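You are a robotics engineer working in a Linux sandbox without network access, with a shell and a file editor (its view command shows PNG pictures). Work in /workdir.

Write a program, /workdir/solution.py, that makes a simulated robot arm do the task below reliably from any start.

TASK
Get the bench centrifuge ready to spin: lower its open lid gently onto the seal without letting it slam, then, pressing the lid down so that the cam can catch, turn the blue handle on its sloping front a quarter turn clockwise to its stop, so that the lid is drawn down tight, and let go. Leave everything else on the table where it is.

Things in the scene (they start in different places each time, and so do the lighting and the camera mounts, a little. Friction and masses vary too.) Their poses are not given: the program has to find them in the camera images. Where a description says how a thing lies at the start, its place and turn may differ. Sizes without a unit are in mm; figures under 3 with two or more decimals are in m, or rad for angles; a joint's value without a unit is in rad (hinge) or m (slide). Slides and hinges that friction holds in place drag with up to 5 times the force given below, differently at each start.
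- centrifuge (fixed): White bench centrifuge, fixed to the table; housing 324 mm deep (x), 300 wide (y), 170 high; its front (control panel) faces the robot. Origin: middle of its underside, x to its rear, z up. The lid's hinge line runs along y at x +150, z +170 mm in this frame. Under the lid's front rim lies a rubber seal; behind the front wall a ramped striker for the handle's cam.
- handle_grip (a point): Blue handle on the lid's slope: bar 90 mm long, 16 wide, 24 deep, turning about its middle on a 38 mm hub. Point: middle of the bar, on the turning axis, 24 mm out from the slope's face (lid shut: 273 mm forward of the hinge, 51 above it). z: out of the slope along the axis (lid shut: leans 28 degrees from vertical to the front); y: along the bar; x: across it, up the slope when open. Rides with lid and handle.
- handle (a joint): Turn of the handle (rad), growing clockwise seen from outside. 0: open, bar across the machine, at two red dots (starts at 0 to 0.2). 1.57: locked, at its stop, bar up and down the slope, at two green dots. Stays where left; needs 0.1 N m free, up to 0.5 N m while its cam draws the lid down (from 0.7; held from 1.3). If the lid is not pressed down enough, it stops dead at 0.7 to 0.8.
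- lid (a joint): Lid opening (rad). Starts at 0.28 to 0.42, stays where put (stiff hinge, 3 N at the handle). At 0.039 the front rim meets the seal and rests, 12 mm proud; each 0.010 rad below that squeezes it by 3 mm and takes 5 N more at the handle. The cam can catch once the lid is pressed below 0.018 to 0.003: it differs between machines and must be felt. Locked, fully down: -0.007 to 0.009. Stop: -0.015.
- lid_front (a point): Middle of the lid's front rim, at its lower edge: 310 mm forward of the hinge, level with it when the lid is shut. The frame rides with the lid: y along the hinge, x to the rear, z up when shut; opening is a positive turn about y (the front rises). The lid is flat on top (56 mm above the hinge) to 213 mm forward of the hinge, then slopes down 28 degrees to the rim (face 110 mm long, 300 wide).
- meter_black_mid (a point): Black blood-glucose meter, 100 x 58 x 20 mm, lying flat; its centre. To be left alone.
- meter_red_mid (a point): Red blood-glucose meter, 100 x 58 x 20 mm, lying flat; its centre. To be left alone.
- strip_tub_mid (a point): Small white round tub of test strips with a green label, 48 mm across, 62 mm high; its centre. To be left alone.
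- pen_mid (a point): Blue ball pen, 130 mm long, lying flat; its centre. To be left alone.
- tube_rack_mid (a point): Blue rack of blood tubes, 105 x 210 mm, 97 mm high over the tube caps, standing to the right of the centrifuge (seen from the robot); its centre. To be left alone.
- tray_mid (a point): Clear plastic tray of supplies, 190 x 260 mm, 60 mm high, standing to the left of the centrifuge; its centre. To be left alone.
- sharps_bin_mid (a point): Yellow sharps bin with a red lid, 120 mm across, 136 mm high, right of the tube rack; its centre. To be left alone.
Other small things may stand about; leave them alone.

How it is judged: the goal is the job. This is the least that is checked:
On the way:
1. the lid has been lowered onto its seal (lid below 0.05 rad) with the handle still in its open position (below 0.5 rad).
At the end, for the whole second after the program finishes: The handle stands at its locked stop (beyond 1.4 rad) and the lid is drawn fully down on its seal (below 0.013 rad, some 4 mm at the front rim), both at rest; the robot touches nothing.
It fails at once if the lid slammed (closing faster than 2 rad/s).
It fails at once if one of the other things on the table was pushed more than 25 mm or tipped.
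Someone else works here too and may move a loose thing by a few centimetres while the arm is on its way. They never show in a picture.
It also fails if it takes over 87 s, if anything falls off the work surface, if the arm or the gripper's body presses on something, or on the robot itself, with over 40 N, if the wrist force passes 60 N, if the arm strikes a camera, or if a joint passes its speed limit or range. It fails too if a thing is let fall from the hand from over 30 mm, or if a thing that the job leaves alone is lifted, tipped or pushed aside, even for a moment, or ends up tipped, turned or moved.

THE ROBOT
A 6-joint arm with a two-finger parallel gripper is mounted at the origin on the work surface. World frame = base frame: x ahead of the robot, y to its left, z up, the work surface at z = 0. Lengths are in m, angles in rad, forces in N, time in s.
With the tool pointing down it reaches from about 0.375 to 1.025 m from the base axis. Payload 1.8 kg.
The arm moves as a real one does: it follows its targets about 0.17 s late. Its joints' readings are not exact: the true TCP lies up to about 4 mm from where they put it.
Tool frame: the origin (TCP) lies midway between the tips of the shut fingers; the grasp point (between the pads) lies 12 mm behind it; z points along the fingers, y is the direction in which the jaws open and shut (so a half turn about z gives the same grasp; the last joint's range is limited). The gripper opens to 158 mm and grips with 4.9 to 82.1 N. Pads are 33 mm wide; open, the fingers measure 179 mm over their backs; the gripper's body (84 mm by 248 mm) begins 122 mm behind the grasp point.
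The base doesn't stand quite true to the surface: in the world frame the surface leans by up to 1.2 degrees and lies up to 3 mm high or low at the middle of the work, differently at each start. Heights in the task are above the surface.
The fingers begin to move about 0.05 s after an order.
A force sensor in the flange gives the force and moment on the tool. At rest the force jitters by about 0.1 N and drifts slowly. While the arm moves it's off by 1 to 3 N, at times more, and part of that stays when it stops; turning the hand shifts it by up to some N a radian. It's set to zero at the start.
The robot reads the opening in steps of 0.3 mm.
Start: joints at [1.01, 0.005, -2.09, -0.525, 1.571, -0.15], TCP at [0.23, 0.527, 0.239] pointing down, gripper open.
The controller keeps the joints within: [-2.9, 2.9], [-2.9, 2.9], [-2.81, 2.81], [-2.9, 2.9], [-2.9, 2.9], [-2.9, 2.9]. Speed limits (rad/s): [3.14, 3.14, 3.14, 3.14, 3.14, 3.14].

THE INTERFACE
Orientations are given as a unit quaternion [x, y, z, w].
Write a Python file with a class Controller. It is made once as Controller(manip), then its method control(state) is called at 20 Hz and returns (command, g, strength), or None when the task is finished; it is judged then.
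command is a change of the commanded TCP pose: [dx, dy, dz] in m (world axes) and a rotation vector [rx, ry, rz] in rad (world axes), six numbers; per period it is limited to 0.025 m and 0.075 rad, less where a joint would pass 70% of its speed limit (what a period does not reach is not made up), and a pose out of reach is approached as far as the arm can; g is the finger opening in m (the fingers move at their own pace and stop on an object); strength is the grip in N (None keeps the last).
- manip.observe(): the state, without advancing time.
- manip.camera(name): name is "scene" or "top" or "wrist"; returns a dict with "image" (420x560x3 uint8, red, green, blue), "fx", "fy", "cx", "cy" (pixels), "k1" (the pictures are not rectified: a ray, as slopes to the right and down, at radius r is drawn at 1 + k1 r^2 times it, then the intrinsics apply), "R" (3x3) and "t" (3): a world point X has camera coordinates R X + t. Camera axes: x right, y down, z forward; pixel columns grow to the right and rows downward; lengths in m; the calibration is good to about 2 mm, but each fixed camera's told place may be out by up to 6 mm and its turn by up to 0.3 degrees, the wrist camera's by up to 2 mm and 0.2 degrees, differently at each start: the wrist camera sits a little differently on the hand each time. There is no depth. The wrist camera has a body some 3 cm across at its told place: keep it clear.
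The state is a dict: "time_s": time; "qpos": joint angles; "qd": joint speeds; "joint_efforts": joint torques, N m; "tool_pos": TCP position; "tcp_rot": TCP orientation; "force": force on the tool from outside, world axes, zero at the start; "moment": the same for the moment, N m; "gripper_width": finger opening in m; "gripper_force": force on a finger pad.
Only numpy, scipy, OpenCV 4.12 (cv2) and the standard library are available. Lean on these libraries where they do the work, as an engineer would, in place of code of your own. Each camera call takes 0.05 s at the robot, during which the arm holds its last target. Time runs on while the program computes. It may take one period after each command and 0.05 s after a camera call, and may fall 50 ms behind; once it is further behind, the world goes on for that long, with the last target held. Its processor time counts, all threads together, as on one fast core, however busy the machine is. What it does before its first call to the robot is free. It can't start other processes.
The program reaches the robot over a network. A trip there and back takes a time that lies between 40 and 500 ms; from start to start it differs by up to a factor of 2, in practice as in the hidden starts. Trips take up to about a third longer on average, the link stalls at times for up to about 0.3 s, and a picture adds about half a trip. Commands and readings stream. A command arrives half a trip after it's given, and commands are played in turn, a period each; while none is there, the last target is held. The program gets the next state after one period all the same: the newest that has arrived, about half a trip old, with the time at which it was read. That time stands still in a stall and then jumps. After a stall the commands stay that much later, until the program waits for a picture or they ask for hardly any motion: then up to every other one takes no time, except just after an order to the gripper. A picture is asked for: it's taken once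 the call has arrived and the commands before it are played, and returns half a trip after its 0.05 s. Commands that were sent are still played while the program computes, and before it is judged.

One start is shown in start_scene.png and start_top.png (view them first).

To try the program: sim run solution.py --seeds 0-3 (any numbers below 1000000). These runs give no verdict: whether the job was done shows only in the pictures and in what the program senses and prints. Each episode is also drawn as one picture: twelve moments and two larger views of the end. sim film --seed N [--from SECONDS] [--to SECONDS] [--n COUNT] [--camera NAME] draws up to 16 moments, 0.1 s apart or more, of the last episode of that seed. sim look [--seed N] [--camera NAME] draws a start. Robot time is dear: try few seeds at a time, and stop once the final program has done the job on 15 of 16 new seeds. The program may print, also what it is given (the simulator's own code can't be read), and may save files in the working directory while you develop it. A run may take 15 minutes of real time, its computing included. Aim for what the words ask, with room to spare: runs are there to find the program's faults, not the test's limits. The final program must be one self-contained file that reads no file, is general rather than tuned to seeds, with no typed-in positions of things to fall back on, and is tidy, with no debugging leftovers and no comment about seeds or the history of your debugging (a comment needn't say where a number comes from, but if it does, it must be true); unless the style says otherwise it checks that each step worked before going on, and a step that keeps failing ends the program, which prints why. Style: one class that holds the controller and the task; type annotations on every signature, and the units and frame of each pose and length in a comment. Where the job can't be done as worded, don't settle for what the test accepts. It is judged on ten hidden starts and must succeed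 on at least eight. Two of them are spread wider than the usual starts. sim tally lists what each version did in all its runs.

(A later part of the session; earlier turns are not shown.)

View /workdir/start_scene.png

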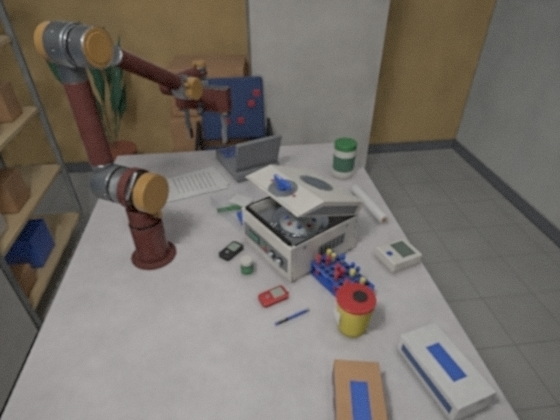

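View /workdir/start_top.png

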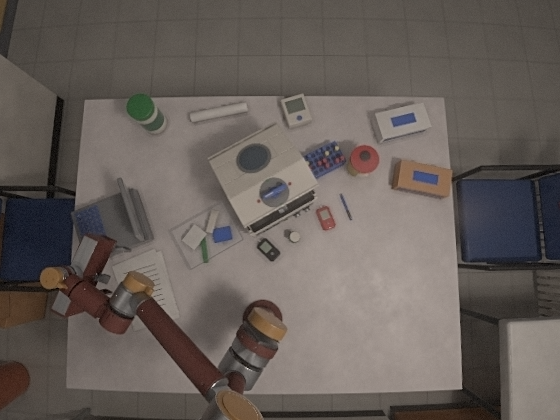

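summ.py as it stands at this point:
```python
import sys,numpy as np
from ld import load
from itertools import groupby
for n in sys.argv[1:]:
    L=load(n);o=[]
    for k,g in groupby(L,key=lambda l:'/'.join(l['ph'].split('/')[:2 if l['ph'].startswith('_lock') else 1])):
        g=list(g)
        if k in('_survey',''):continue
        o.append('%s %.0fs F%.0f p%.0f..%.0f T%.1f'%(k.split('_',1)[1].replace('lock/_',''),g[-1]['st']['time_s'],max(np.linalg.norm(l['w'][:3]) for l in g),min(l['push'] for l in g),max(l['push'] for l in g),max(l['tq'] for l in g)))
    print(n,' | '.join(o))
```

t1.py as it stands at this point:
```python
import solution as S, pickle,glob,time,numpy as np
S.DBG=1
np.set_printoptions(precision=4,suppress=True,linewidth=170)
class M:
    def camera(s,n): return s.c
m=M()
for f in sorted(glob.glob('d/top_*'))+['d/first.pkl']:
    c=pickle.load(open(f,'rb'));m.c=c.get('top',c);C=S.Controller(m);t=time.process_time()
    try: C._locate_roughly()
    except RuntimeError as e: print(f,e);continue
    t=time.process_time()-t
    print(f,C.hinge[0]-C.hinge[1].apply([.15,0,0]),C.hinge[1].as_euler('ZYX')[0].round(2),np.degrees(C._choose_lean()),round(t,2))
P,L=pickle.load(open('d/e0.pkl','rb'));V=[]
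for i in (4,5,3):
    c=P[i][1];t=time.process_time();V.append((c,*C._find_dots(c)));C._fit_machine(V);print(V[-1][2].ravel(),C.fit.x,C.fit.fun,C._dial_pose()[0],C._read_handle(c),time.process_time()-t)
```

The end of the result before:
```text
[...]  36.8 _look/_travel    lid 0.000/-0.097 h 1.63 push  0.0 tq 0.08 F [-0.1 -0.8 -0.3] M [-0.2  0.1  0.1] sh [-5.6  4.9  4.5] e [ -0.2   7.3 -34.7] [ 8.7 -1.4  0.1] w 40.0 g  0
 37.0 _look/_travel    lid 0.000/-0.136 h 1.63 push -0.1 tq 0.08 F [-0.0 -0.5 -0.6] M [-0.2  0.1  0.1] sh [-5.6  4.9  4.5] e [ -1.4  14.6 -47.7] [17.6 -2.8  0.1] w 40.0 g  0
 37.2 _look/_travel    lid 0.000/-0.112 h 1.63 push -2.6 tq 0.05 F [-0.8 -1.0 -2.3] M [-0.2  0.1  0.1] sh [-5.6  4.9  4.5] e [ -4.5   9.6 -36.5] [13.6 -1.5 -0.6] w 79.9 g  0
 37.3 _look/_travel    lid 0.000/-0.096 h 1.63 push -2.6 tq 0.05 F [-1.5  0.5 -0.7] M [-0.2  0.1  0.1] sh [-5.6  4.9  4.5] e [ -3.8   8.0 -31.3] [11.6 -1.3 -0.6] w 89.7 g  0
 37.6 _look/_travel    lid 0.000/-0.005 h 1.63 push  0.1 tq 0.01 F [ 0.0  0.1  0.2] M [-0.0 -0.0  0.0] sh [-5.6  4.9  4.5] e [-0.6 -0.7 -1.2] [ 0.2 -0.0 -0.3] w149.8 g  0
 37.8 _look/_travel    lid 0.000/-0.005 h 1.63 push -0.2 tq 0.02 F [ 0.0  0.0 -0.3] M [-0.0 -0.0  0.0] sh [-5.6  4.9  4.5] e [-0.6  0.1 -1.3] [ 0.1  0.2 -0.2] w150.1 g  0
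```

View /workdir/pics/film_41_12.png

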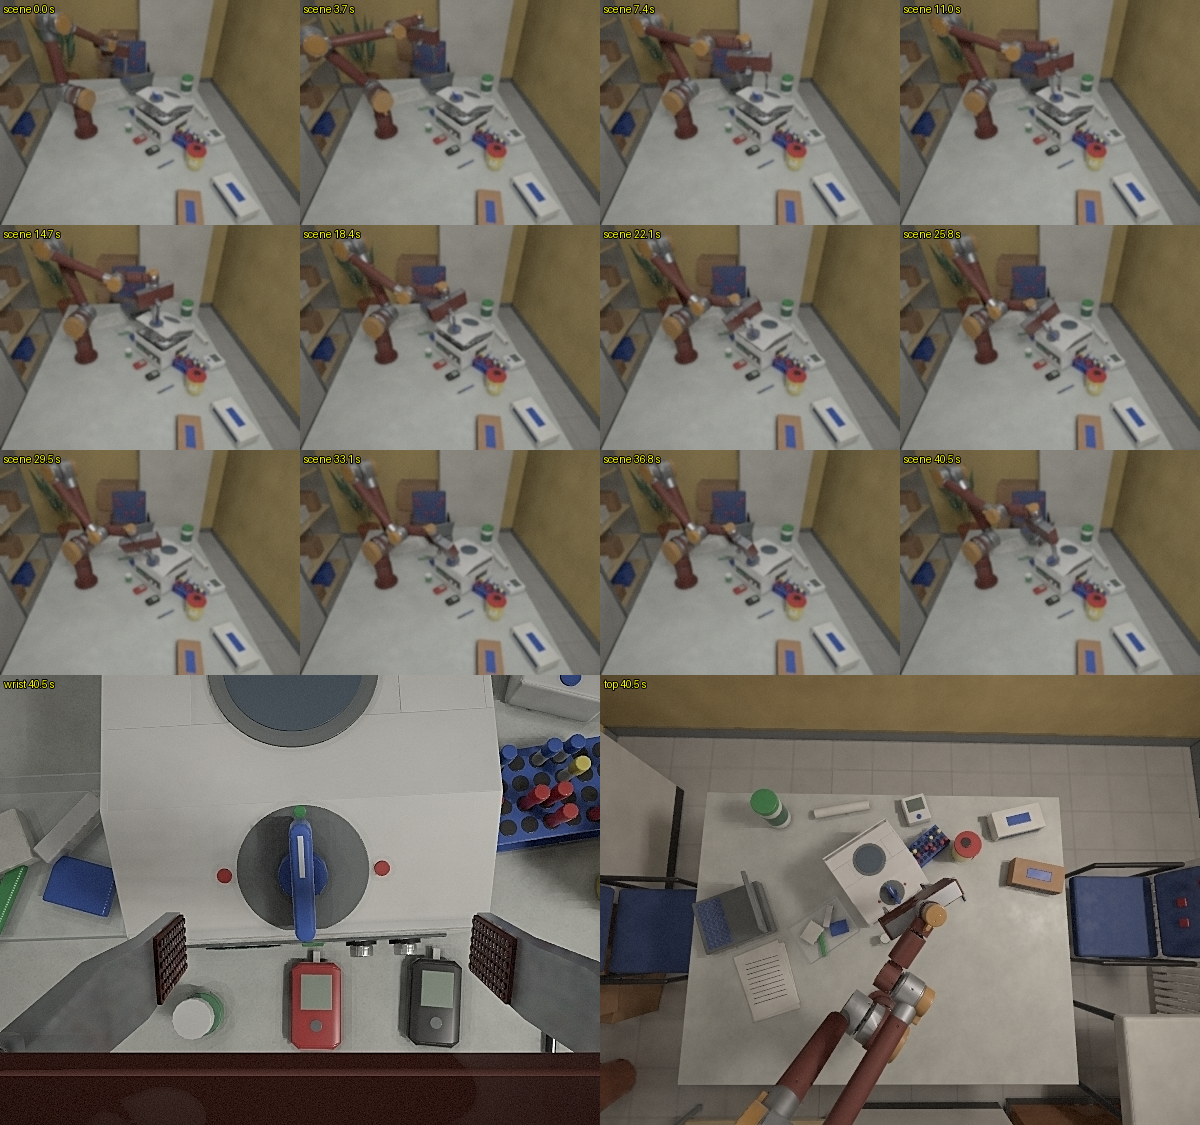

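```bash
cd /workdir; sed -i 's/54.0, 77.0/54.0, 75.0/' solution.py; cat solution.py devtail.py > devA.py; cat >> devA.py <<'E'
SQUEEZES=(7.0,28.0,30.0)
ELBOW_COMFORT=2.0
E
cat solution.py devtail.py > devB.py; cat >> devB.py <<'E'
SQUEEZES=(7.0,)
_B2=Controller
class Controller(_B2):
    def _let_go(s):
        global SQUEEZES
        SQUEEZES=(20.0,25.0,30.0)
        yield from super()._let_go()
E
(sim run devA.py --seeds 7; sim run devB.py --seeds 149) | tee o.txt; python3 summ.py $(grep LOG o.txt | awk '{print $2}')
```

```text
seed 7: ran (45.87 s, 0.3 s of it while the program computed)
  peaks (forces smoothed over 0.04 s; joint_speed as a share of its limit): {'wrist_N': 40.77, 'joint_speed': 0.3}
  printed:
    The cam did not catch with 7 N on the seal.
    Locked: handle seen at 1.57 rad, lid at -0.011 rad.
    LOG 1ef380 hinge [ 0.714 -0.036  0.177] [-0.046  0.     0.007] lean 15.0 drag 1.8 q3 -2.655 maxF 40.6
seed 7 drawn, picture: /workdir/pics/film_42_7.png
1 run
seed 149: ran (39.29 s, 0.13 s of it while the program computed)
  peaks (forces smoothed over 0.04 s; joint_speed as a share of its limit): {'wrist_N': 32.17, 'joint_speed': 0.3}
  printed:
    Locked: handle seen at 1.58 rad, lid at -0.011 rad.
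    LOG 2e7604 hinge [ 0.674 -0.24   0.172] [-0.404  0.     0.006] lean 10.5 drag 2.3 q3 -2.655 maxF 31.8
seed 149 drawn, picture: /workdir/pics/film_43_149.png
1 run
1ef380 grip 15s F8 p-2..2 T0.2 | lower_lid 20s F18 p-1..4 T0.3 | press 24s F14 p2..10 T0.2 | turn 27s F14 p9..13 T1.3 | follow 28s F12 p1..9 T1.8 | press 33s F41 p1..37 T-0.2 | turn 39s F40 p23..37 T0.9 | let_go 43s F25 p-1..26 T1.4 | look 44s F3 p-3..1 T0.1
2e7604 grip 16s F4 p-4..2 T0.1 | lower_lid 21s F15 p-4..3 T0.2 | press 24s F16 p1..12 T0.1 | turn 32s F32 p-19..14 T0.8 | let_go 36s F15 p-3..9 T1.7 | look 37s F3 p-3..1 T0.1
```

```bash
cd /workdir; sim run devB.py --seeds 7 | tee o.txt; python3 summ.py $(grep LOG o.txt | awk '{print $2}'); cat solution.py
```

```text
seed 7: ran (56.87 s, 0.18 s of it while the program computed)
  peaks (forces smoothed over 0.04 s; joint_speed as a share of its limit): {'wrist_N': 32.33, 'joint_speed': 0.3}
  printed:
    The cam did not catch with 7 N on the seal.
    This try failed: the cam would not catch.
    Locked: handle seen at 1.57 rad, lid at 0.005 rad.
    LOG db9633 hinge [ 0.713 -0.036  0.176] [-0.046  0.     0.007] lean 10.5 drag 2.4 q3 -2.732 maxF 32.1
seed 7 drawn, picture: /workdir/pics/film_44_7.png
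1 run
db9633 grip 14s F8 p-3..2 T0.2 | lower_lid 20s F20 p-2..5 T0.3 | press 23s F14 p2..11 T0.1 | turn 27s F18 p7..15 T1.3 | follow 28s F13 p1..7 T1.8 | let_go 32s F13 p-2..11 T0.0 | look 33s F3 p-2..2 T0.0 | grip 39s F12 p-0..5 T0.4 | press 44s F26 p2..23 T0.3 | turn 50s F32 p21..28 T0.9 | let_go 54s F21 p-1..25 T1.4 | look 55s F3 p-3..2 T0.0
"""Shut the centrifuge's lid and lock its handle.

The top camera finds the dial roughly and the wrist camera measures it. The hand then grips the
handle's bar, takes the lid down its arc, presses it into the seal by force and turns the handle to
its stop, giving way all the while to forces that the hinge and the handle's axis would have to take.

Units: m, rad, s, N, N m. Frames:
  world  the robot's base frame.
  hinge  origin in the middle of the hinge line, x to the machine's rear, y along the hinge, z up.
  dial   rides with the lid; origin where the handle's axis meets the slope's face, x up the slope,
         y along the hinge, z out of the slope.
  tool   origin at the TCP, z along the fingers, y along the jaws' travel.
"""
from collections import deque
from itertools import chain
from typing import Any, Callable, Generator

import cv2
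import numpy as np
from scipy.optimize import least_squares
from scipy.spatial.distance import cdist
from scipy.spatial.transform import Rotation

Pose = tuple[np.ndarray, Rotation]  # position (m) and orientation, world frame
Order = tuple[np.ndarray, float, float]  # pose change (m, rad; world), opening (m), grip (N)
Picture = dict[str, Any]  # image and calibration, keyed as manip.camera returns them
View = tuple[Picture, np.ndarray, np.ndarray]  # a picture, dots (m, dial frame) and their pixels
Steps = Generator[Order, None, Any]  # a part of the task: yields one order per period

PERIOD = 0.05  # s

# The machine.
HINGE_HEIGHT = 0.170  # m above the table
SLOPE = np.radians(28.0)  # rad, the dial's lean with the lid shut
DIAL = np.array([-0.2617, 0.0, 0.0298])  # m, dial origin in the hinge frame, lid shut
RED_DOTS = np.array([[0.0, 0.062, 0.001], [0.0, -0.062, 0.001]])  # m, dial frame
GREEN_DOTS = np.array([[0.047, 0.0, 0.001], [-0.047, 0.0, 0.001]])  # m, dial frame
BAR_HEIGHT = 0.026  # m along the dial's z: middle of the gripped part of the bar
LID_AJAR = 0.35  # rad, middle of the range the lid starts in
LID_SEAL = 0.039  # rad, the rim meets the seal
SEAL_RATE = 500.0  # N at the handle per rad of squeeze
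HANDLE_STOP = np.pi / 2  # rad

# The arm. The link lengths (m) are fitted to its joint and TCP readings.
SHOULDER_HEIGHT, UPPER_ARM, FOREARM = 0.304, 0.452, 0.423
WRIST_SIDE, WRIST_LINK, HAND_LENGTH = 0.086, 0.200, 0.305
SENSOR = np.array([0.0, 0.0, -0.24])  # m, tool frame: about where the moment is measured
ELBOW_COMFORT = 2.73  # rad; the joint's range ends at 2.81

# The way of working.
TRAVEL_HEIGHT = 0.44  # m, world z of the TCP: clear of everything on the table
VIEW_OFFSET = np.array([0.02, -0.015, 0.12])  # m, tool frame: where the dial is for a wrist picture
WIDE, AJAR = 0.150, 0.040  # m, finger openings for looking and for passing over the bar
BAR_IN_HAND = (0.013, 0.027)  # m, finger openings that mean the bar is held
LIGHT_GRIP, FIRM_GRIP = 10.0, 70.0  # N
# Yielding, in m/s per N of sideways force. A lid at rest can be held fast by its hinge or the cam;
# the arm is then so stiff that, with the network's delay, quick yielding would set it swinging.
GIVE_MOVING, GIVE_AT_REST = 0.00015, 0.00005
GIVE_DEADBAND = 1.0  # N
SQUEEZES = (20.0, 25.0, 30.0)  # N on the seal, try by try; 18 N takes the lid down to 0.003 rad
PUSH_LIMIT, FORCE_LIMIT = 42.0, 52.0  # N: the hardest push on the lid; the force that ends a try
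JAM_TORQUE = 2.0  # N m, rise in torque that means a jam where the handle should turn freely
LAST_TRY, GIVE_UP = 54.0, 75.0  # s: no new try starts after the first, a try ends at the second


class Controller:
    """The task, written as generators that yield one order per control period."""

    def __init__(self, manip: Any) -> None:
        self.manip = manip
        self.state: dict[str, Any] = {}
        self.target: Pose = (np.zeros(3), Rotation.identity())  # commanded TCP pose
        self.opening, self.strength = WIDE, LIGHT_GRIP  # m, N
        self.hinge: Pose = (np.zeros(3), Rotation.identity())
        self.lid, self.handle = LID_AJAR, 0.0  # rad, as seen or, while gripped, as commanded
        self.lean = 0.0  # rad, of the hand from the handle's axis, both along and across the bar
        self.shift = np.zeros(3)  # m, dial frame: how far the hand has given way
        self.drag = 0.0  # N at the handle that the hinge's friction takes
        self.lid_error = 0.0  # rad, self.lid less the true angle, as the feel of the seal tells
        self.views: list[View] = []  # of the lid as it was found
        self.camera_shift = np.zeros(3)  # m, camera frame: correction to the wrist camera's t
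        self.free_states: list[dict[str, Any]] = []  # readings taken while nothing is touched
        self.bias = np.zeros((6, 10))  # sensor offset, linear in the tool's rotation matrix
        self.wrenches: deque[np.ndarray] = deque(maxlen=4)  # latest loads (N, N m; world axes)
        self.steps = self._task()

    def control(self, state: dict[str, Any]) -> Order | None:
        self.state = state
        self.wrenches.append(self._raw_wrench(state) - self.bias @ self._bias_terms(state))
        return next(self.steps, None)

    # ------------------------------------------------------------------ the task

    def _task(self) -> Steps:
        try:
            yield from self._survey()
            for _ in range(3):
                try:
                    yield from self._grip()
                    yield from self._lower_lid()
                    yield from self._lock()
                except RuntimeError as reason:
                    print(f"This try failed: {reason}.")
                yield from self._let_go()
                yield from self._look(self.handle, SLOPE - self.lid - 0.15, self._fit_lid)
                lid = self.lid - self.lid_error
                seen = f"handle seen at {self.handle:.2f} rad, lid at {lid:.3f} rad"
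                if self.handle > HANDLE_STOP - 0.08 and lid < 0.025:
                    print(f"Locked: {seen}.")
                    return
                if self.state["time_s"] > LAST_TRY:
                    break
            raise RuntimeError(f"the lid would not lock ({seen})")
        except RuntimeError as reason:
            print(f"Stopped: {reason}.")

    def _survey(self) -> Steps:
        """Find the machine, and learn the force sensor's offset on the way."""
        position, rotation = self.target = self._tool_pose()
        for tries_left in (2, 1, 0):
            try:
                self._locate_roughly(self._picture("top"))
                break
            except RuntimeError:
                if not tries_left:
                    raise
        yield from self._move((np.r_[position[:2], TRAVEL_HEIGHT], rotation), speed=0.3)
        yield from self._settle()
        self.target = self._tool_pose()
        yield from self._look(HANDLE_STOP, 0.4, self._fit_machine)
        yield from self._look(0.0, 0.1, self._fit_machine)
        self.lean = self._choose_lean()

    def _look(self, turn: float, tilt: float, fit: Callable[[View], None]) -> Steps:
        """Measure the dial and the handle with the wrist camera; from another angle if need be."""
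        for tries_left, extra_tilt in ((2, 0.0), (1, -0.15), (0, -0.3)):
            yield from self._travel(self._view_pose(turn, tilt + extra_tilt), speed=0.3)
            picture = self._picture("wrist")
            try:
                fit(self._find_dots(picture))
                self.handle = self._read_handle(picture)
                return
            except RuntimeError:
                if not tries_left:
                    raise

    def _grip(self) -> Steps:
        """Take the handle's bar between the pads."""
        self.opening, self.shift = AJAR, np.zeros(3)
        yield from self._travel(self._grip_pose(back=0.035), speed=0.15)
        self._fit_bias()
        for order in self._move(self._grip_pose(), speed=0.03):
            yield order
            if np.linalg.norm(self._wrench()[:3]) > 12.0:
                raise RuntimeError("the fingers met something on the way to the bar")
        yield from self._settle()
        self.opening, self.strength = 0.0, LIGHT_GRIP
        yield from self._hold(1.0)
        self.strength = FIRM_GRIP
        for _ in range(12):
            yield from self._follow()

    def _lower_lid(self) -> Steps:
        """Take the lid down to just above its seal, and measure the hinge's drag."""
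        pushes, speed = [], 0.0
        while self.lid > LID_SEAL + 0.025:
            speed = min(speed + 0.004, 0.06)  # rad/s
            self.lid -= speed * PERIOD
            yield from self._follow(GIVE_MOVING)
            pushes.append(self._push())
        if len(pushes) > 60:
            self.drag = float(np.median(pushes[-40:]))
        if self._felt_lid() > LID_SEAL + 0.12:
            raise RuntimeError("the lid did not come down")

    def _lock(self) -> Steps:
        """Press the lid into the seal, harder each time the cam fails to catch, and turn to the stop.
        The angles are commanded ones: the handle follows them up to 0.15 rad late."""
        for squeeze in SQUEEZES:
            yield from self._press(squeeze)
            if (yield from self._turn(0.66, 0.3, JAM_TORQUE)) and (yield from self._turn(0.95, 0.12, 0.9)):
                break
            print(f"The cam did not catch with {squeeze:.0f} N on the seal.")
            while self.handle > 0.55:
                self.handle -= 0.3 * PERIOD
                yield from self._follow()
        else:
            raise RuntimeError("the cam would not catch")
        if not (yield from self._turn(HANDLE_STOP - 0.04, 0.3, JAM_TORQUE)):
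            raise RuntimeError("the handle jammed on the cam")
        if (yield from self._turn(HANDLE_STOP + 0.15, 0.06, 0.5)):
            raise RuntimeError("the handle's stop was not felt")

    def _press(self, squeeze: float) -> Steps:
        """Push the lid down until the seal pushes back with the given force (N)."""
        while self._push() < min(self.drag + squeeze, PUSH_LIMIT):
            if self.lid < -0.16:
                raise RuntimeError("the seal was not felt")
            self.lid -= 0.018 * PERIOD
            yield from self._follow(GIVE_MOVING)
        self.lid_error = self._felt_lid() - (LID_SEAL - (self._push() - self.drag) / SEAL_RATE)
        for _ in range(8):
            yield from self._follow()

    def _turn(self, goal: float, speed: float, rise: float) -> Steps:
        """Turn clockwise at speed (rad/s) to goal (rad). Returns False, and stops short, if the
        torque rises by more than rise (N m)."""
        limit = max(self._torque(), 0.0) + rise
        while self.handle < goal:
            if self._torque() > limit:
                return False
            self.handle += speed * PERIOD
            yield from self._follow()
        return True

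    def _let_go(self) -> Steps:
        """Unbend the springy arm so that it will not jump, slacken the jaws and slide off the bar.
        The jaws open fully only when clear: a leaning finger would wedge itself on the hub."""
        yield from self._relax(1.6)
        self.strength = LIGHT_GRIP
        yield from self._relax(0.4)
        self.opening = self.state["gripper_width"] + 0.003
        yield from self._hold(0.3)
        outward = self._dial_pose()[1].apply([0, 0, 1])
        yield from self._move((self.target[0] + 0.008 * outward, self.target[1]), speed=0.015)
        self.opening = max(self.opening, AJAR)
        yield from self._move((self.target[0] + 0.05 * outward, self.target[1]), speed=0.07)
        self.opening, self.lid = WIDE, max(self.lid, 0.0)

    # ------------------------------------------------------------------ motion

    def _order(self, pose: Pose) -> Order:
        """The order that takes the commanded TCP pose to the given one."""
        change = np.r_[pose[0] - self.target[0], (pose[1] * self.target[1].inv()).as_rotvec()]
        self.target = pose
        return change, self.opening, self.strength

    def _move(self, goal: Pose, speed: float) -> Steps:
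        """Move in a straight line, smoothly, at up to speed (m/s) and 1 rad/s."""
        position, rotation = self.target
        line, turn = goal[0] - position, (goal[1] * rotation.inv()).as_rotvec()
        duration = 1.5 * max(np.linalg.norm(line) / speed, np.linalg.norm(turn), 0.2)
        for u in np.linspace(0.0, 1.0, int(duration / PERIOD) + 1)[1:]:
            s = u * u * (3.0 - 2.0 * u)
            yield self._order((position + s * line, Rotation.from_rotvec(s * turn) * rotation))

    def _hold(self, duration: float) -> Steps:
        for _ in range(round(duration / PERIOD)):
            yield self._order(self.target)

    def _settle(self) -> Steps:
        """Wait until the arm has caught up with its orders and stands still."""
        yield from self._hold(0.4)
        still = 0
        for _ in range(40):
            read_at = self.state["time_s"]
            yield self._order(self.target)
            if self.state["time_s"] > read_at:
                still = still + 1 if np.abs(self.state["qd"]).max() < 0.015 else 0
            if still >= 4:
                return

    def _travel(self, goal: Pose, speed: float) -> Steps:
        """Move through free air and come to rest at the goal, noting the force sensor's readings."""
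        for _ in range(3):
            for order in chain(self._move(goal, speed), self._settle()):
                yield order
                self.free_states.append(self.state)
            position, rotation = self._tool_pose()
            if np.linalg.norm(position - goal[0]) < 0.004 and (rotation * goal[1].inv()).magnitude() < 0.02:
                return
            self.target = (position, rotation)
        raise RuntimeError("the arm cannot reach its place over the machine")

    def _relax(self, duration: float) -> Steps:
        """Ease the commanded pose onto the measured one."""
        for _ in range(round(duration / PERIOD)):
            (position, rotation), (actual_position, actual_rotation) = self.target, self._tool_pose()
            turn = Rotation.from_rotvec(0.1 * (actual_rotation * rotation.inv()).as_rotvec())
            yield self._order((position + 0.1 * (actual_position - position), turn * rotation))
< truncated lines 291-302 >
...norm(sideways)
        if size > GIVE_DEADBAND:
            step = give * PERIOD * (1.0 - GIVE_DEADBAND / size) * sideways
            self.shift += self._dial_pose()[1].inv().apply(step)
        yield self._order(self._grip_pose())

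    # ------------------------------------------------------------------ geometry

    def _tool_pose(self) -> Pose:
        return np.array(self.state["tool_pos"]), Rotation.from_quat(self.state["tcp_rot"])

    @staticmethod
    def _dial_at(hinge: Pose, lid: float) -> Pose:
        rotation = hinge[1] * Rotation.from_euler("y", lid)
        return hinge[0] + rotation.apply(DIAL), rotation * Rotation.from_euler("y", -SLOPE)

    def _dial_pose(self) -> Pose:
        return self._dial_at(self.hinge, self.lid)

    @staticmethod
    def _hand_on(dial: Pose, handle: float, lean: float) -> Pose:
        """TCP pose that holds the bar. The lean is up the slope when the handle is half turned."""
        rotation = dial[1] * Rotation.from_euler("ZYX", [np.pi / 2 - handle, lean, np.pi + lean])
        depth = 0.009 - 0.01 * lean  # m of fingertip past BAR_HEIGHT; keeps the corners off the hub
        return dial[0] + dial[1].apply([0, 0, BAR_HEIGHT]) + rotation.apply([0, 0, depth]), rotation

    def _grip_pose(self, back: float = 0.0) -> Pose:
        """TCP pose on the bar as it stands now, or drawn back (m) along the handle's axis."""
        dial = self._dial_pose()
        position, rotation = self._hand_on(dial, self.handle, self.lean)
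        return position + dial[1].apply(self.shift + [0.0, 0.0, back]), rotation

    def _view_pose(self, turn: float, tilt: float) -> Pose:
        """TCP pose with the dial in the wrist picture, turned as for that handle angle (rad) and
        tilted (rad) from the vertical toward the machine's front."""
        rotation = self.hinge[1] * Rotation.from_euler("YZX", [-tilt, np.pi / 2 - turn, np.pi])
        return self._dial_pose()[0] - rotation.apply(VIEW_OFFSET), rotation

    def _lid_sweep(self) -> np.ndarray:
        """How the bar moves as the lid opens (m per rad, world axes)."""
        position, rotation = self._dial_pose()
        radius = position + rotation.apply([0, 0, BAR_HEIGHT]) - self.hinge[0]
        return np.cross(rotation.apply([0, 1, 0]), radius)

    def _felt_lid(self) -> float:
        """The lid's angle (rad) by the measured place of the hand that holds the bar."""
        sweep = self._lid_sweep()
        return self.lid + float((self._tool_pose()[0] - self.target[0]) @ sweep / (sweep @ sweep))

    @staticmethod
    def _elbow_bend(tcp: Pose) -> float:
        """How far (rad) the elbow folds to reach a TCP pose."""
        fingers = tcp[1].apply([0, 0, 1])
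        wrist = tcp[0] - HAND_LENGTH * fingers
        reach = np.sqrt(wrist[:2] @ wrist[:2] - WRIST_SIDE**2)
        heading = np.arctan2(wrist[1], wrist[0]) - np.arctan2(WRIST_SIDE, reach)
        pitch = np.arctan2(fingers[:2] @ [np.cos(heading), np.sin(heading)], -fingers[2])
        span = np.hypot(reach - WRIST_LINK * np.cos(pitch),
                        wrist[2] - WRIST_LINK * np.sin(pitch) - SHOULDER_HEIGHT)
        cosine = (span**2 - UPPER_ARM**2 - FOREARM**2) / (2 * UPPER_ARM * FOREARM)
        return float(np.arccos(np.clip(cosine, -1.0, 1.0)))

    def _choose_lean(self) -> float:
        """The least lean (rad) that keeps the elbow off its limit when the machine stands near."""
        pressed = self._dial_at(self.hinge, -0.04)
        for lean in np.radians(np.arange(0.0, 15.1, 1.5)):
            bend = max(self._elbow_bend(self._hand_on(pressed, handle, lean))
                       for handle in np.linspace(0.0, HANDLE_STOP, 5))
            if bend < ELBOW_COMFORT:
                break
        return float(lean)

    # ------------------------------------------------------------------ force sensing

    @staticmethod
    def _raw_wrench(state: dict[str, Any]) -> np.ndarray:
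        return np.r_[state["force"], state["moment"]]

    @staticmethod
    def _bias_terms(state: dict[str, Any]) -> np.ndarray:
        return np.r_[Rotation.from_quat(state["tcp_rot"]).as_matrix().ravel(), 1.0]

    def _fit_bias(self) -> None:
        """Fit the sensor's offset, which changes as the hand turns, to the free readings."""
        terms = np.array([self._bias_terms(state) for state in self.free_states])
        wrenches = np.array([self._raw_wrench(state) for state in self.free_states])
        ridge = 0.05 * np.eye(terms.shape[1])
        self.bias = np.linalg.solve(terms.T @ terms + ridge, terms.T @ wrenches).T

    def _wrench(self) -> np.ndarray:
        return np.mean(self.wrenches, axis=0)

    def _moment_about(self, frame: Pose) -> np.ndarray:
        """Moment on the tool (N m) about a frame's origin, in that frame's axes."""
        position, rotation = self._tool_pose()
        force, moment = np.split(self._wrench(), 2)
        return frame[1].inv().apply(moment + np.cross(position + rotation.apply(SENSOR) - frame[0], force))

    def _push(self) -> float:
        """The hand's moment about the hinge, as a force (N) at the handle that shuts the lid."""
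        return float(self._moment_about(self.hinge)[1] / np.linalg.norm(self._lid_sweep()))

    def _torque(self) -> float:
        """Torque (N m) with which the hand turns the handle clockwise."""
        return float(self._moment_about((self._tool_pose()[0], self._dial_pose()[1]))[2])

    # ------------------------------------------------------------------ vision

    def _picture(self, camera: str) -> Picture:
        """A picture, smoothed a little and with the light's colour cast taken out."""
        picture = self.manip.camera(camera)
        image = cv2.GaussianBlur(picture["image"].astype(np.float32), (0, 0), 0.7)
        pixels = image[::4, ::4].reshape(-1, 3)
        brightness = pixels.sum(axis=1)
        white = np.median(pixels[brightness >= np.percentile(brightness, 70)], axis=0)
        return {**picture, "image": image * (white.mean() / white)}

    @staticmethod
    def _intrinsics(picture: Picture) -> tuple[np.ndarray, np.ndarray]:
        matrix = np.array([[picture["fx"], 0, picture["cx"]], [0, picture["fy"], picture["cy"]], [0, 0, 1]])
        return matrix, np.array([picture["k1"], 0.0, 0.0, 0.0])

    def _project(self, picture: Picture, points: np.ndarray) -> np.ndarray:
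        """Pixels of world points (m)."""
        local = points @ np.transpose(picture["R"]) + picture["t"]
        return cv2.projectPoints(local, np.zeros(3), np.zeros(3), *self._intrinsics(picture))[0][:, 0]

    def _on_plane(self, picture: Picture, pixels: np.ndarray, plane: Pose) -> np.ndarray:
        """Where the pixels' rays meet a frame's xy plane (m, in that frame)."""
        slopes = cv2.undistortPoints(np.reshape(pixels, (-1, 1, 2)).astype(float), *self._intrinsics(picture))
        rays = plane[1].inv().apply(np.c_[slopes[:, 0], np.ones(len(slopes))] @ picture["R"])
        eye = plane[1].inv().apply(-np.transpose(picture["R"]) @ picture["t"] - plane[0])
        return eye - rays * (eye[2] / rays[:, 2:])

    @staticmethod
    def _tint(picture: Picture, channel: int) -> np.ndarray:
        """How far one colour channel outweighs the other two, whatever the brightness."""
        image = picture["image"]
        others = np.delete(image, channel, axis=2).max(axis=2)
        return (image[..., channel] - others) / (image.sum(axis=2) + 30.0)

    def _spots(self, picture: Picture, channel: int, size: float) -> np.ndarray:
        """Centres (pixels) of round spots of a colour, about size pixels across."""
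        width = 2 * int(size) + 1
        contrast = cv2.morphologyEx(self._tint(picture, channel), cv2.MORPH_TOPHAT, np.ones((width, width), np.uint8))
        peak = cv2.dilate(contrast, np.ones((width, width), np.uint8))
        mask = (contrast > 0.5 * peak) & (peak > 0.02)
        _, _, stats, centres = cv2.connectedComponentsWithStats(mask.astype(np.uint8))
        sides, areas = stats[:, 2:4], stats[:, 4]
        keep = (sides.max(axis=1) < 1.3 * size + 3) & (areas > 0.25 * size**2) & (areas > 0.5 * sides.prod(axis=1))
        return centres[keep]

    def _find_red_pair(self, picture: Picture, plane: Pose, distance: float) -> np.ndarray:
        """Pixels of the left and the right red dot: two red spots the right way apart on a plane
        about distance (m) from the camera, with the blue handle between them and white lid beside."""
        spots = self._spots(picture, 0, 0.012 * picture["fx"] / distance)
        if len(spots) < 2:
            raise RuntimeError("the dial's red dots are not in the picture")
        places = self._on_plane(picture, spots, plane)
        blueness = cv2.dilate(self._tint(picture, 2), np.ones((3, 3), np.uint8))
        image = picture["image"]
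        colourfulness = np.ptp(image, axis=2) / (image.sum(axis=2) + 30.0)
        whiteness = image.min(axis=2)
        hub = [[x, y, 0.02] for x in (-0.008, 0, 0.008) for y in (-0.012, 0, 0.012)]  # m, dial frame
        disc = [[x, y, 0] for x in (-0.036, 0.036) for y in (-0.04, -0.02, 0.02, 0.04)]
        lid = [[x, y, 0] for x in (-0.03, 0.03) for y in (-0.1, -0.07, 0.07, 0.1)]
        best, best_score = None, 0.0
        spacings = cdist(places, places)
        fitting = np.abs(spacings / (2 * RED_DOTS[0, 1]) - 1.0) < 0.13
        for pair in np.argwhere(fitting & (places[:, None, 1] > places[None, :, 1])):
            left, right = places[pair]
            along = (left - right) / spacings[tuple(pair)]
            axes = np.array([np.cross(along, [0, 0, 1]), along, [0, 0, 1]])
            levels = []
            for layer, points in ((blueness, hub), (colourfulness, disc), (whiteness, disc), (whiteness, lid)):
                world = plane[0] + plane[1].apply((left + right) / 2 + np.array(points) @ axes)
                pixels = self._project(picture, world).astype(np.float32)
                levels.append(cv2.remap(layer, pixels[None], None, cv2.INTER_LINEAR).mean())
            blue, colour, grey, white = levels
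            score = blue * white * np.clip(1.0 - grey / (white + 1.0), 0.0, 0.25) / (colour + 0.02)
            if blue > 0.025 and score > best_score:
                best, best_score = pair, score
        if best is None:
            raise RuntimeError("no blue handle between two red dots is in the picture")
        return spots[best]

    def _locate_roughly(self, picture: Picture) -> None:
        """Place the machine from the top picture, taking the lid as half way through its range."""
        height = self._dial_at((np.array([0, 0, HINGE_HEIGHT]), Rotation.identity()), LID_AJAR)[0][2]
        plane = (np.array([0.0, 0.0, height]), Rotation.identity())
        eye = -np.transpose(picture["R"]) @ picture["t"]
        left, right = self._on_plane(picture, self._find_red_pair(picture, plane, eye[2] - height), plane)
        rotation = Rotation.from_euler("z", np.arctan2(right[0] - left[0], left[1] - right[1]))
        dial_from_hinge = self._dial_at((np.zeros(3), rotation), LID_AJAR)[0]
        self.hinge = (plane[0] + (left + right) / 2 - dial_from_hinge, rotation)

    def _find_dots(self, picture: Picture) -> View:
        """The red dots and those of the green ones that a wrist picture shows."""
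        dial = self._dial_pose()
        distance = (picture["R"] @ dial[0] + picture["t"])[2]
        reds = self._find_red_pair(picture, dial, distance)
        points, pixels = list(RED_DOTS), list(reds)
        greens = self._spots(picture, 1, 0.009 * picture["fx"] / distance)
        if len(greens):
            left, right = self._on_plane(picture, reds, dial)
            up_slope = np.cross(left - right, [0, 0, 1]) / (2 * RED_DOTS[0, 1])
            places = self._on_plane(picture, greens, dial)
            for dot in GREEN_DOTS:
                misses = np.linalg.norm(places - (left + right) / 2 - dot[0] * up_slope, axis=1)
                if misses.min() < 0.005:
                    points.append(dot)
                    pixels.append(greens[misses.argmin()])
        return picture, np.array(points), np.array(pixels)

    def _dot_misses(self, view: View, dial: Pose, camera_shift: np.ndarray) -> np.ndarray:
        """Pixels between the dots seen and those of a dial so placed."""
        picture, points, pixels = view
        world = dial[0] + dial[1].apply(points) + camera_shift @ picture["R"]
        return (self._project(picture, world) - pixels).ravel()

    def _fit_machine(self, latest: View) -> None:
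        """Fit the hinge's pose and the lid's angle to the dots, allowing for a table that is not
        quite true and a wrist camera that sits a little off its told place."""
        views = self.views + [latest]

        def hinge_of(x: np.ndarray) -> Pose:
            return x[:3], Rotation.from_euler("ZX", x[3:5])

        def residuals(x: np.ndarray) -> np.ndarray:
            dial = self._dial_at(hinge_of(x), x[5])
            priors = np.r_[(x[2] - HINGE_HEIGHT) / 0.004, x[4] / 0.012, x[6:] / 0.0015]
            return np.concatenate([priors] + [self._dot_misses(view, dial, x[6:]) / 0.5 for view in views])

        start = np.r_[self.hinge[0], self.hinge[1].as_euler("ZYX")[[0, 2]], self.lid, np.zeros(3)]
        fit = least_squares(residuals, start, x_scale=0.01, loss="soft_l1")
        if np.sqrt(np.mean(fit.fun**2)) > 5.0 or not -0.05 < fit.x[5] < 0.6:
            raise RuntimeError("the dots seen do not fit the machine")
        self.hinge, self.lid = hinge_of(fit.x), float(fit.x[5])
        self.views, self.camera_shift = views, fit.x[6:]

    def _fit_lid(self, view: View) -> None:
        """Fit the lid's angle to the dots, the hinge being known."""
        def residuals(x: np.ndarray) -> np.ndarray:
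            return self._dot_misses(view, self._dial_at(self.hinge, x[0]), self.camera_shift)

        self.lid = float(least_squares(residuals, [self.lid], x_scale=0.01).x[0])

    def _read_handle(self, picture: Picture) -> float:
        """The handle's angle (rad), from the long axis of the blue bar in a wrist picture."""
        position, rotation = self._dial_pose()
        steps = np.arange(-0.052, 0.0521, 0.0008)
        places = np.stack(np.meshgrid(steps, steps, [BAR_HEIGHT]), axis=-1)[:, :, 0]  # m, dial frame
        pixels = self._project(picture, position + rotation.apply(places.reshape(-1, 3)))
        pixels = pixels.reshape(len(steps), len(steps), 2).astype(np.float32)
        blueness = cv2.remap(self._tint(picture, 2), pixels, None, cv2.INTER_LINEAR)
        radii = np.linalg.norm(places[..., :2], axis=2)
        ring = (radii > 0.026) & (radii < 0.052)
        ends = places[ring & (blueness > max(0.03, 0.35 * np.percentile(blueness[ring], 97)))][:, :2]
        if len(ends) < 200:
            raise RuntimeError("the handle's bar is not in the picture")
        x, y = cv2.fitLine(ends.astype(np.float32), cv2.DIST_L2, 0, 0.01, 0.01)[:2, 0]
        return float((np.arctan2(x, y) + np.pi / 4) % np.pi - np.pi / 4)
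```

```bash
cd /workdir; cat > edit5.py <<'E'
import re
s=open('solution.py').read()
def rep(a,b):
    global s
    assert a in s,a
    s=s.replace(a,b)
s=re.sub(r'\bAJAR\b','NARROW',s)
rep("(20.0, 25.0, 30.0)","(20.0, 24.0, 27.0)")
rep("JAM_TORQUE = 2.0  # N m, rise in torque that means a jam where the handle should turn freely\n",
"""# N m, rises in torque that mean: the cam has not caught, the stop is reached, the handle is jammed.
BLOCKED_TORQUE, STOP_TORQUE, JAM_TORQUE = 0.9, 0.5, 2.0
# rad, what counts as locked in the last picture; the lid's angle is only seen to about 0.01.
HANDLE_LOCKED, LID_LOCKED = 1.5, 0.025
""")
rep("self.handle > HANDLE_STOP - 0.08 and lid < 0.025","self.handle > HANDLE_LOCKED and lid < LID_LOCKED")
rep('''            if (yield from self._turn(0.66, 0.3, JAM_TORQUE)) and (yield from self._turn(0.95, 0.12, 0.9)):
                break
''','''            at_cam = yield from self._turn(0.66, 0.3, JAM_TORQUE)
            if at_cam and (yield from self._turn(0.95, 0.12, BLOCKED_TORQUE)):
                break
''')
rep("0.06, 0.5)","0.06, STOP_TORQUE)")
rep("self.hinge: Pose = (np.zeros(3), Rotation.identity())","self.hinge: Pose = (np.zeros(3), Rotation.identity())  # the hinge frame (m, world)")
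rep("  # commanded TCP pose","  # commanded TCP pose (m, world)")
rep('''        """Measure the dial and the handle with the wrist camera; from another angle if need be."""''','''        """Measure the dial and the handle with the wrist camera, from the view pose for turn and
        tilt (rad), or from a steeper one if that fails."""''')
rep("self._grip_pose(back=0.035), speed=0.15)","self._grip_pose(back=0.035), speed=0.15)  # m, m/s")
rep("> 12.0:","> 12.0:  # N")
rep("if self.lid < -0.16:","if self.lid < -0.16:  # rad; commanded, so it includes the arm's bending")
rep("self.lid -= 0.018 * PERIOD","self.lid -= 0.018 * PERIOD  # rad/s")
rep('''self.state["gripper_width"] + 0.003''','''self.state["gripper_width"] + 0.003  # m''')
rep("outward = self._dial_pose()[1].apply([0, 0, 1])","outward = self._dial_pose()[1].apply([0, 0, 1])  # world axes; the moves along it are in m")
rep("            position, rotation = self._tool_pose()\n            if np.linalg.norm(position - goal[0]) < 0.004 and (rotation * goal[1].inv()).magnitude() < 0.02:",
"            position, rotation = self._tool_pose()\n            miss, twist = np.linalg.norm(position - goal[0]), (rotation * goal[1].inv()).magnitude()\n            if miss < 0.004 and twist < 0.02:  # m, rad")
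rep('''    def _tool_pose(self) -> Pose:\n''','''    def _tool_pose(self) -> Pose:\n        """The measured TCP pose (m, world)."""\n''')
rep('''    def _dial_at(hinge: Pose, lid: float) -> Pose:\n''','''    def _dial_at(hinge: Pose, lid: float) -> Pose:\n        """The dial frame (m, world) for a hinge frame and a lid angle (rad)."""\n''')
rep('''    def _dial_pose(self) -> Pose:\n''','''    def _dial_pose(self) -> Pose:\n        """The dial frame (m, world) at the present lid angle."""\n''')
rep('''"""TCP pose that holds the bar. The lean is up the slope when the handle is half turned."""''','''"""TCP pose (m, world) that holds the bar at a handle angle (rad). The hand's lean (rad)
        is up the slope when the handle is half turned."""''')
rep("TCP pose on the bar as it stands now","TCP pose (m, world) on the bar as it stands now")
rep('''"""TCP pose with the dial in the wrist picture, turned as for that handle angle (rad) and
        tilted''','''"""TCP pose (m, world) with the dial in the wrist picture, turned as for a handle angle (rad)
        and tilted''')
rep("pressed = self._dial_at(self.hinge, -0.04)","pressed = self._dial_at(self.hinge, -0.04)  # rad, about as far down as the press commands")
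rep('''    def _wrench(self) -> np.ndarray:\n''','''    def _wrench(self) -> np.ndarray:\n        """The smoothed load on the tool (N, N m; world axes, about the sensor)."""\n''')
rep("with the blue handle between them and white lid beside.","with the blue handle on its grey disc between them.")
rep("        contrast = cv2.morphologyEx(self._tint(picture, channel), cv2.MORPH_TOPHAT, np.ones((width, width), np.uint8))\n        peak = cv2.dilate(contrast, np.ones((width, width), np.uint8))","        kernel = np.ones((width, width), np.uint8)\n        contrast = cv2.morphologyEx(self._tint(picture, channel), cv2.MORPH_TOPHAT, kernel)\n        peak = cv2.dilate(contrast, kernel)")
rep("        hub = [[x, y, 0.02] for x in (-0.008, 0, 0.008) for y in (-0.012, 0, 0.012)]  # m, dial frame","        # Where the colours are sampled (m, dial frame).\n        hub = [[x, y, 0.02] for x in (-0.008, 0, 0.008) for y in (-0.012, 0, 0.012)]")
rep("if misses.min() < 0.005:","if misses.min() < 0.005:  # m")
rep("        def hinge_of(x","        # x: hinge position (m, world), its yaw and roll (rad), lid (rad), camera_shift (m, camera).\n        def hinge_of(x")
rep("(radii < 0.052)\n","(radii < 0.052)  # m from the axis: the bar's ends, without the hub\n")
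rep("        plane = (np.array([0.0, 0.0, height]), Rotation.identity())","        plane = (np.array([0.0, 0.0, height]), Rotation.identity())  # m, world: level, through the dial")
open('solution.py','w').write(s)
E
python3 edit5.py; python3 -c "import solution"; sim run solution.py --seeds 200-207
```

```text
seed 200: ran (40.28 s, 0.9 s of it while the program computed)
  peaks (forces smoothed over 0.04 s; joint_speed as a share of its limit): {'wrist_N': 23.14, 'joint_speed': 0.55}
  printed:
    Locked: handle seen at 1.57 rad, lid at 0.012 rad.
seed 201: ran (41.04 s, 0.72 s of it while the program computed)
  peaks (forces smoothed over 0.04 s; joint_speed as a share of its limit): {'wrist_N': 25.54, 'joint_speed': 0.31}
  printed:
    Locked: handle seen at 1.57 rad, lid at -0.004 rad.
seed 202: ran (43.1 s, 0.61 s of it while the program computed)
  peaks (forces smoothed over 0.04 s; joint_speed as a share of its limit): {'wrist_N': 27.75, 'joint_speed': 0.6}
  printed:
    Locked: handle seen at 1.58 rad, lid at -0.020 rad.
seed 203: ran (42.56 s, 1.07 s of it while the program computed)
  peaks (forces smoothed over 0.04 s; joint_speed as a share of its limit): {'wrist_N': 26.28, 'joint_speed': 0.51}
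  printed:
    Locked: handle seen at 1.57 rad, lid at -0.000 rad.
seed 204: ran (42.25 s, 0.55 s of it while the program computed)
  peaks (forces smoothed over 0.04 s; joint_speed as a share of its limit): {'wrist_N': 27.83, 'joint_speed': 0.38}
  printed:
    Locked: handle seen at 1.57 rad, lid at -0.010 rad.
seed 205: ran (40.78 s, 0.27 s of it while the program computed)
  peaks (forces smoothed over 0.04 s; joint_speed as a share of its limit): {'wrist_N': 26.2, 'joint_speed': 0.41}
  printed:
    Locked: handle seen at 1.57 rad, lid at 0.013 rad.
seed 206: ran (40.48 s, 0.46 s of it while the program computed)
  peaks (forces smoothed over 0.04 s; joint_speed as a share of its limit): {'wrist_N': 22.05, 'joint_speed': 0.6}
  printed:
    Locked: handle seen at 1.57 rad, lid at 0.008 rad.
seed 207: ran (39.0 s, 0.39 s of it while the program computed)
  peaks (forces smoothed over 0.04 s; joint_speed as a share of its limit): {'wrist_N': 23.62, 'joint_speed': 0.41}
  printed:
    Locked: handle seen at 1.57 rad, lid at -0.001 rad.
seed 200 drawn, picture: /workdir/pics/film_52_200.png
seed 201 drawn, picture: /workdir/pics/film_52_201.png
seed 202 drawn, picture: /workdir/pics/film_52_202.png
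seed 203 drawn, picture: /workdir/pics/film_52_203.png
seed 204 drawn, picture: /workdir/pics/film_52_204.png
seed 205 drawn, picture: /workdir/pics/film_52_205.png
seed 206 drawn, picture: /workdir/pics/film_52_206.png
seed 207 drawn, picture: /workdir/pics/film_52_207.png
8 run
```

```bash
cd /workdir; sim run solution.py --seeds 208-215; python3 -c "
import cv2,glob,numpy as np
T=[]
for s in range(200,216):
    im=cv2.imread(sorted(glob.glob('pics/film_*_%d.png'%s))[-1]);t=im[675:1060,60:540].copy();cv2.putText(t,str(s),(380,30),0,1,(0,255,255),2);T.append(t)
cv2.imwrite('m.png',np.vstack([np.hstack(T[i:i+4]) for i in range(0,16,4)]))"; sim tally
```

View /workdir/m.png

```text
seed 208: ran (39.85 s, 0.23 s of it while the program computed)
  peaks (forces smoothed over 0.04 s; joint_speed as a share of its limit): {'wrist_N': 24.16, 'joint_speed': 0.31}
  printed:
    Locked: handle seen at 1.58 rad, lid at 0.006 rad.
seed 209: ran (41.37 s, 0.46 s of it while the program computed)
  peaks (forces smoothed over 0.04 s; joint_speed as a share of its limit): {'wrist_N': 29.24, 'joint_speed': 0.56}
  printed:
    Locked: handle seen at 1.57 rad, lid at 0.000 rad.
seed 210: ran (43.23 s, 0.38 s of it while the program computed)
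  peaks (forces smoothed over 0.04 s; joint_speed as a share of its limit): {'wrist_N': 23.8, 'joint_speed': 0.57}
  printed:
    Locked: handle seen at 1.57 rad, lid at -0.005 rad.
seed 211: ran (40.33 s, 0.37 s of it while the program computed)
  peaks (forces smoothed over 0.04 s; joint_speed as a share of its limit): {'wrist_N': 25.21, 'joint_speed': 0.34}
  printed:
    Locked: handle seen at 1.57 rad, lid at 0.001 rad.
seed 212: ran (42.78 s, 0.5 s of it while the program computed)
  peaks (forces smoothed over 0.04 s; joint_speed as a share of its limit): {'wrist_N': 23.95, 'joint_speed': 0.49}
  printed:
    Locked: handle seen at 1.57 rad, lid at 0.009 rad.
seed 213: ran (41.85 s, 1.06 s of it while the program computed)
  peaks (forces smoothed over 0.04 s; joint_speed as a share of its limit): {'wrist_N': 28.42, 'joint_speed': 0.31}
  printed:
    Locked: handle seen at 1.57 rad, lid at -0.003 rad.
seed 214: ran (41.59 s, 0.57 s of it while the program computed)
  peaks (forces smoothed over 0.04 s; joint_speed as a share of its limit): {'wrist_N': 27.91, 'joint_speed': 0.32}
  printed:
    Locked: handle seen at 1.58 rad, lid at 0.009 rad.
seed 215: ran (41.4 s, 0.6 s of it while the program computed)
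  peaks (forces smoothed over 0.04 s; joint_speed as a share of its limit): {'wrist_N': 32.02, 'joint_speed': 0.33}
  printed:
    Locked: handle seen at 1.57 rad, lid at -0.012 rad.
seed 208 drawn, picture: /workdir/pics/film_60_208.png
seed 209 drawn, picture: /workdir/pics/film_60_209.png
seed 210 drawn, picture: /workdir/pics/film_60_210.png
seed 211 drawn, picture: /workdir/pics/film_60_211.png
seed 212 drawn, picture: /workdir/pics/film_60_212.png
seed 213 drawn, picture: /workdir/pics/film_60_213.png
seed 214 drawn, picture: /workdir/pics/film_60_214.png
seed 215 drawn, picture: /workdir/pics/film_60_215.png
8 run
version 1, p0.py: 1 runs, on seeds 0; peak wrist force 2 N, highest fall 0 mm, largest shift of a thing to be left alone 0 mm
version 2, p1.py: 1 runs, on seeds 0; peak wrist force 3 N, highest fall 0 mm, largest shift of a thing to be left alone 0 mm
version 3, p2.py: 15 runs, on seeds 1-15; peak wrist force 2 N, highest fall 0 mm, largest shift of a thing to be left alone 0 mm
version 4, p2.py: 14 runs, on seeds 1-14; peak wrist force 2 N, highest fall 0 mm, largest shift of a thing to be left alone 0 mm
version 5, dev.py: 2 runs, on seeds 0,4; peak wrist force 64 N, highest fall 0 mm, largest shift of a thing to be left alone 0 mm
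version 6, dev.py: 2 runs, on seeds 4,10; peak wrist force 31 N, highest fall 0 mm, largest shift of a thing to be left alone 0 mm
version 7, dev.py: 4 runs, on seeds 4,7,12,149; peak wrist force 64 N, highest fall 0 mm, largest shift of a thing to be left alone 0 mm
version 8, dev.py: 2 runs, on seeds 4,12; peak wrist force 27 N, highest fall 0 mm, largest shift of a thing to be left alone 0 mm
version 9, devA.py: 1 runs, on seeds 7; peak wrist force 41 N, highest fall 0 mm, largest shift of a thing to be left alone 0 mm
version 10, devB.py: 2 runs, on seeds 7,149; peak wrist force 32 N, highest fall 0 mm, largest shift of a thing to be left alone 0 mm
version 11, solution.py as it stands: 16 runs, on seeds 200-215; peak wrist force 32 N, highest fall 0 mm, largest shift of a thing to be left alone 0 mm
```

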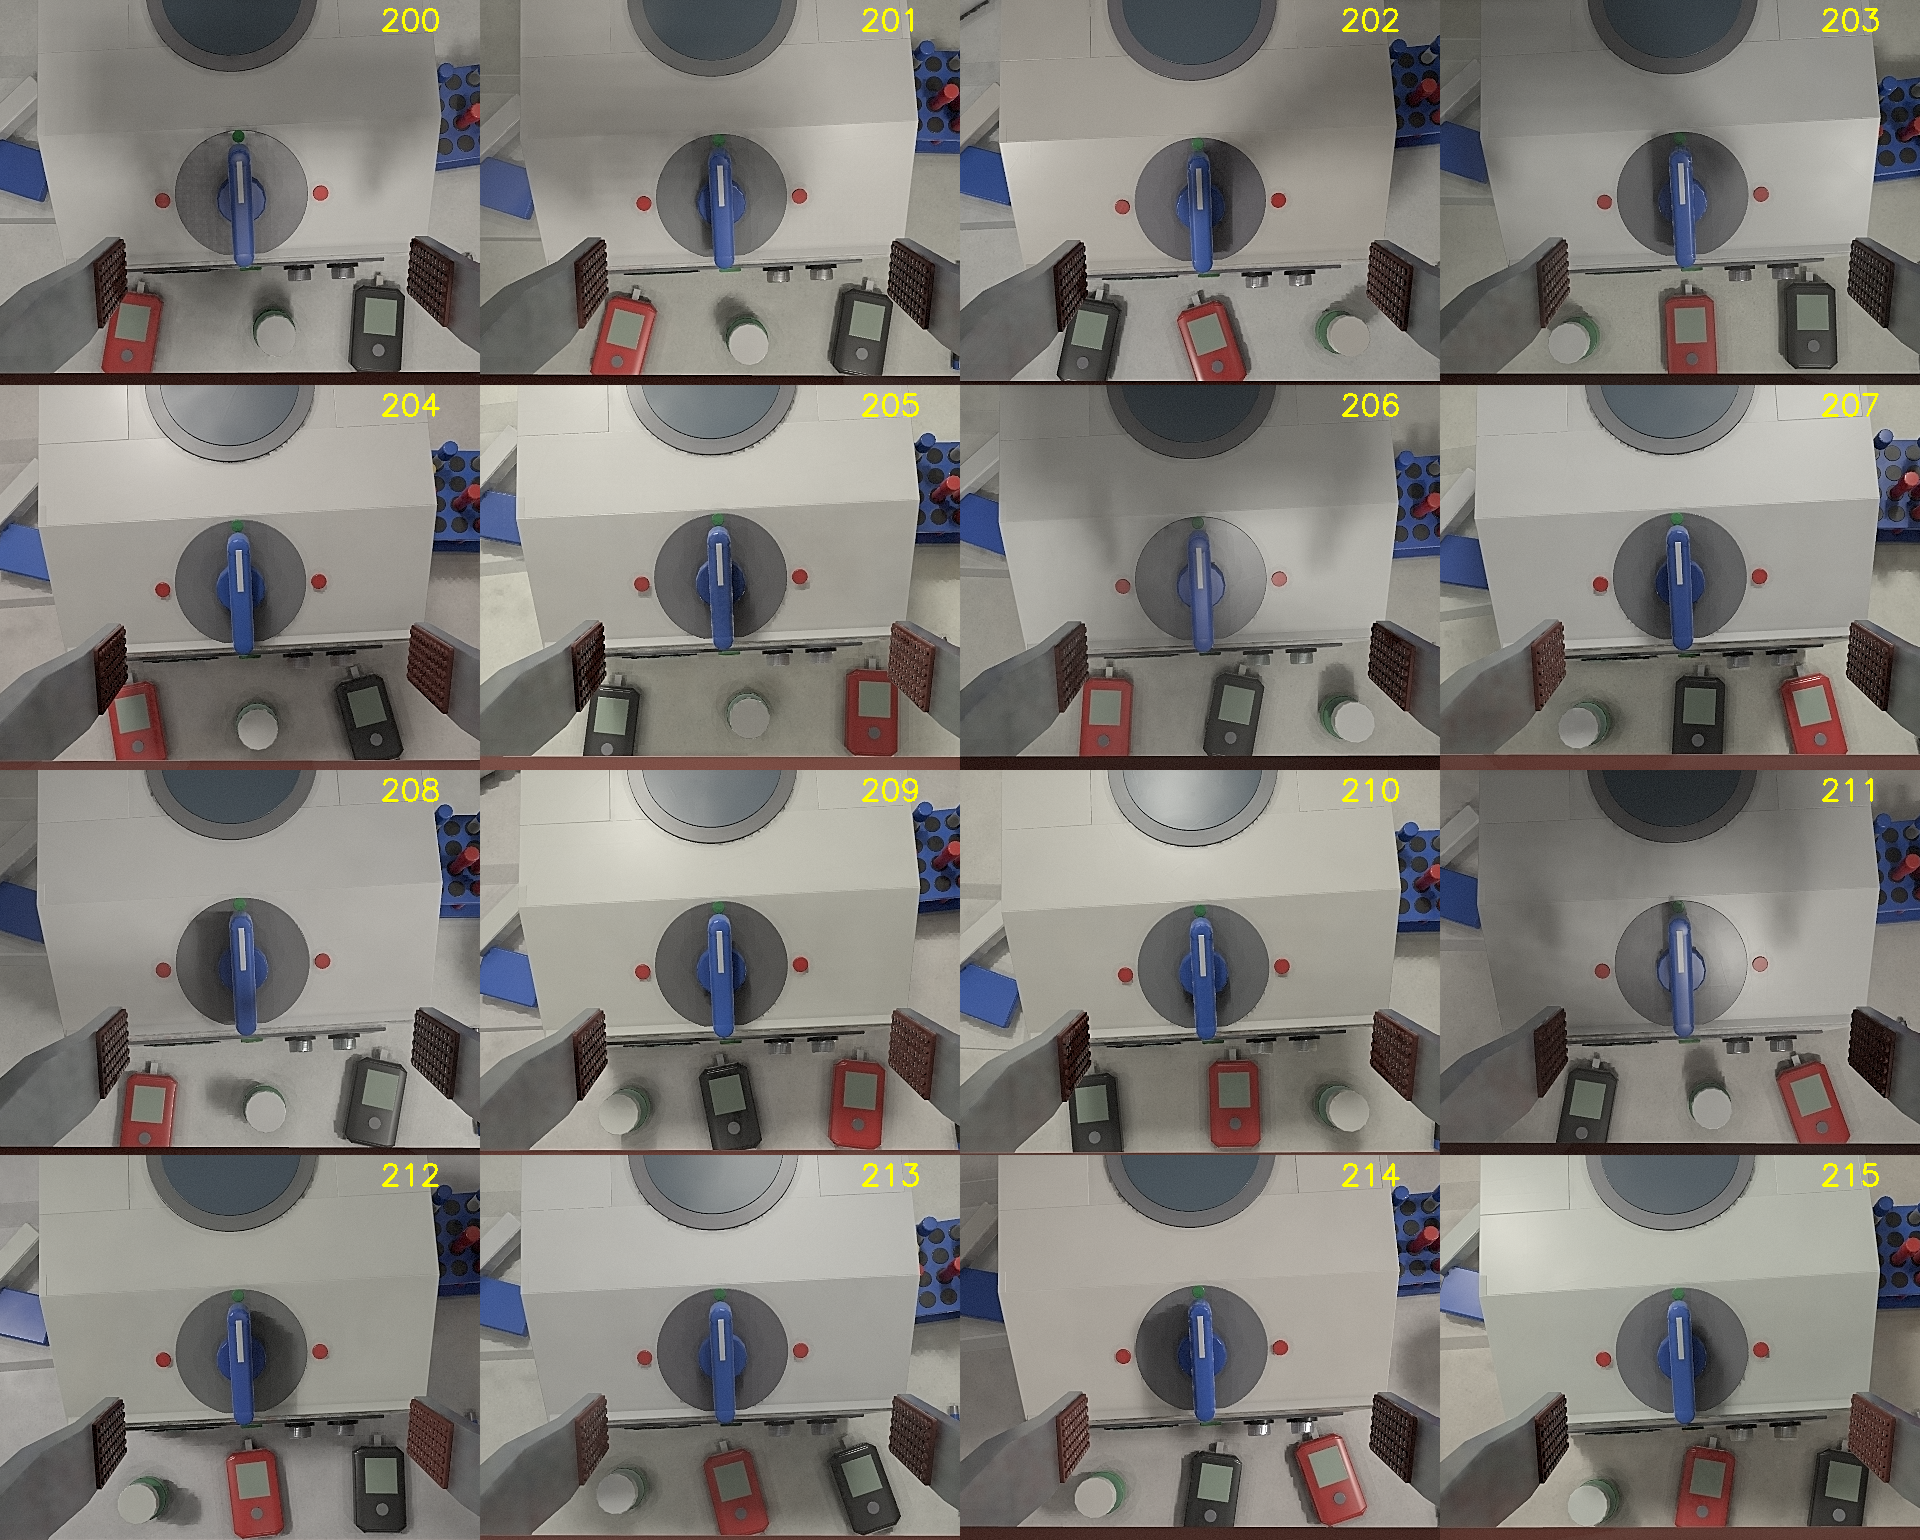

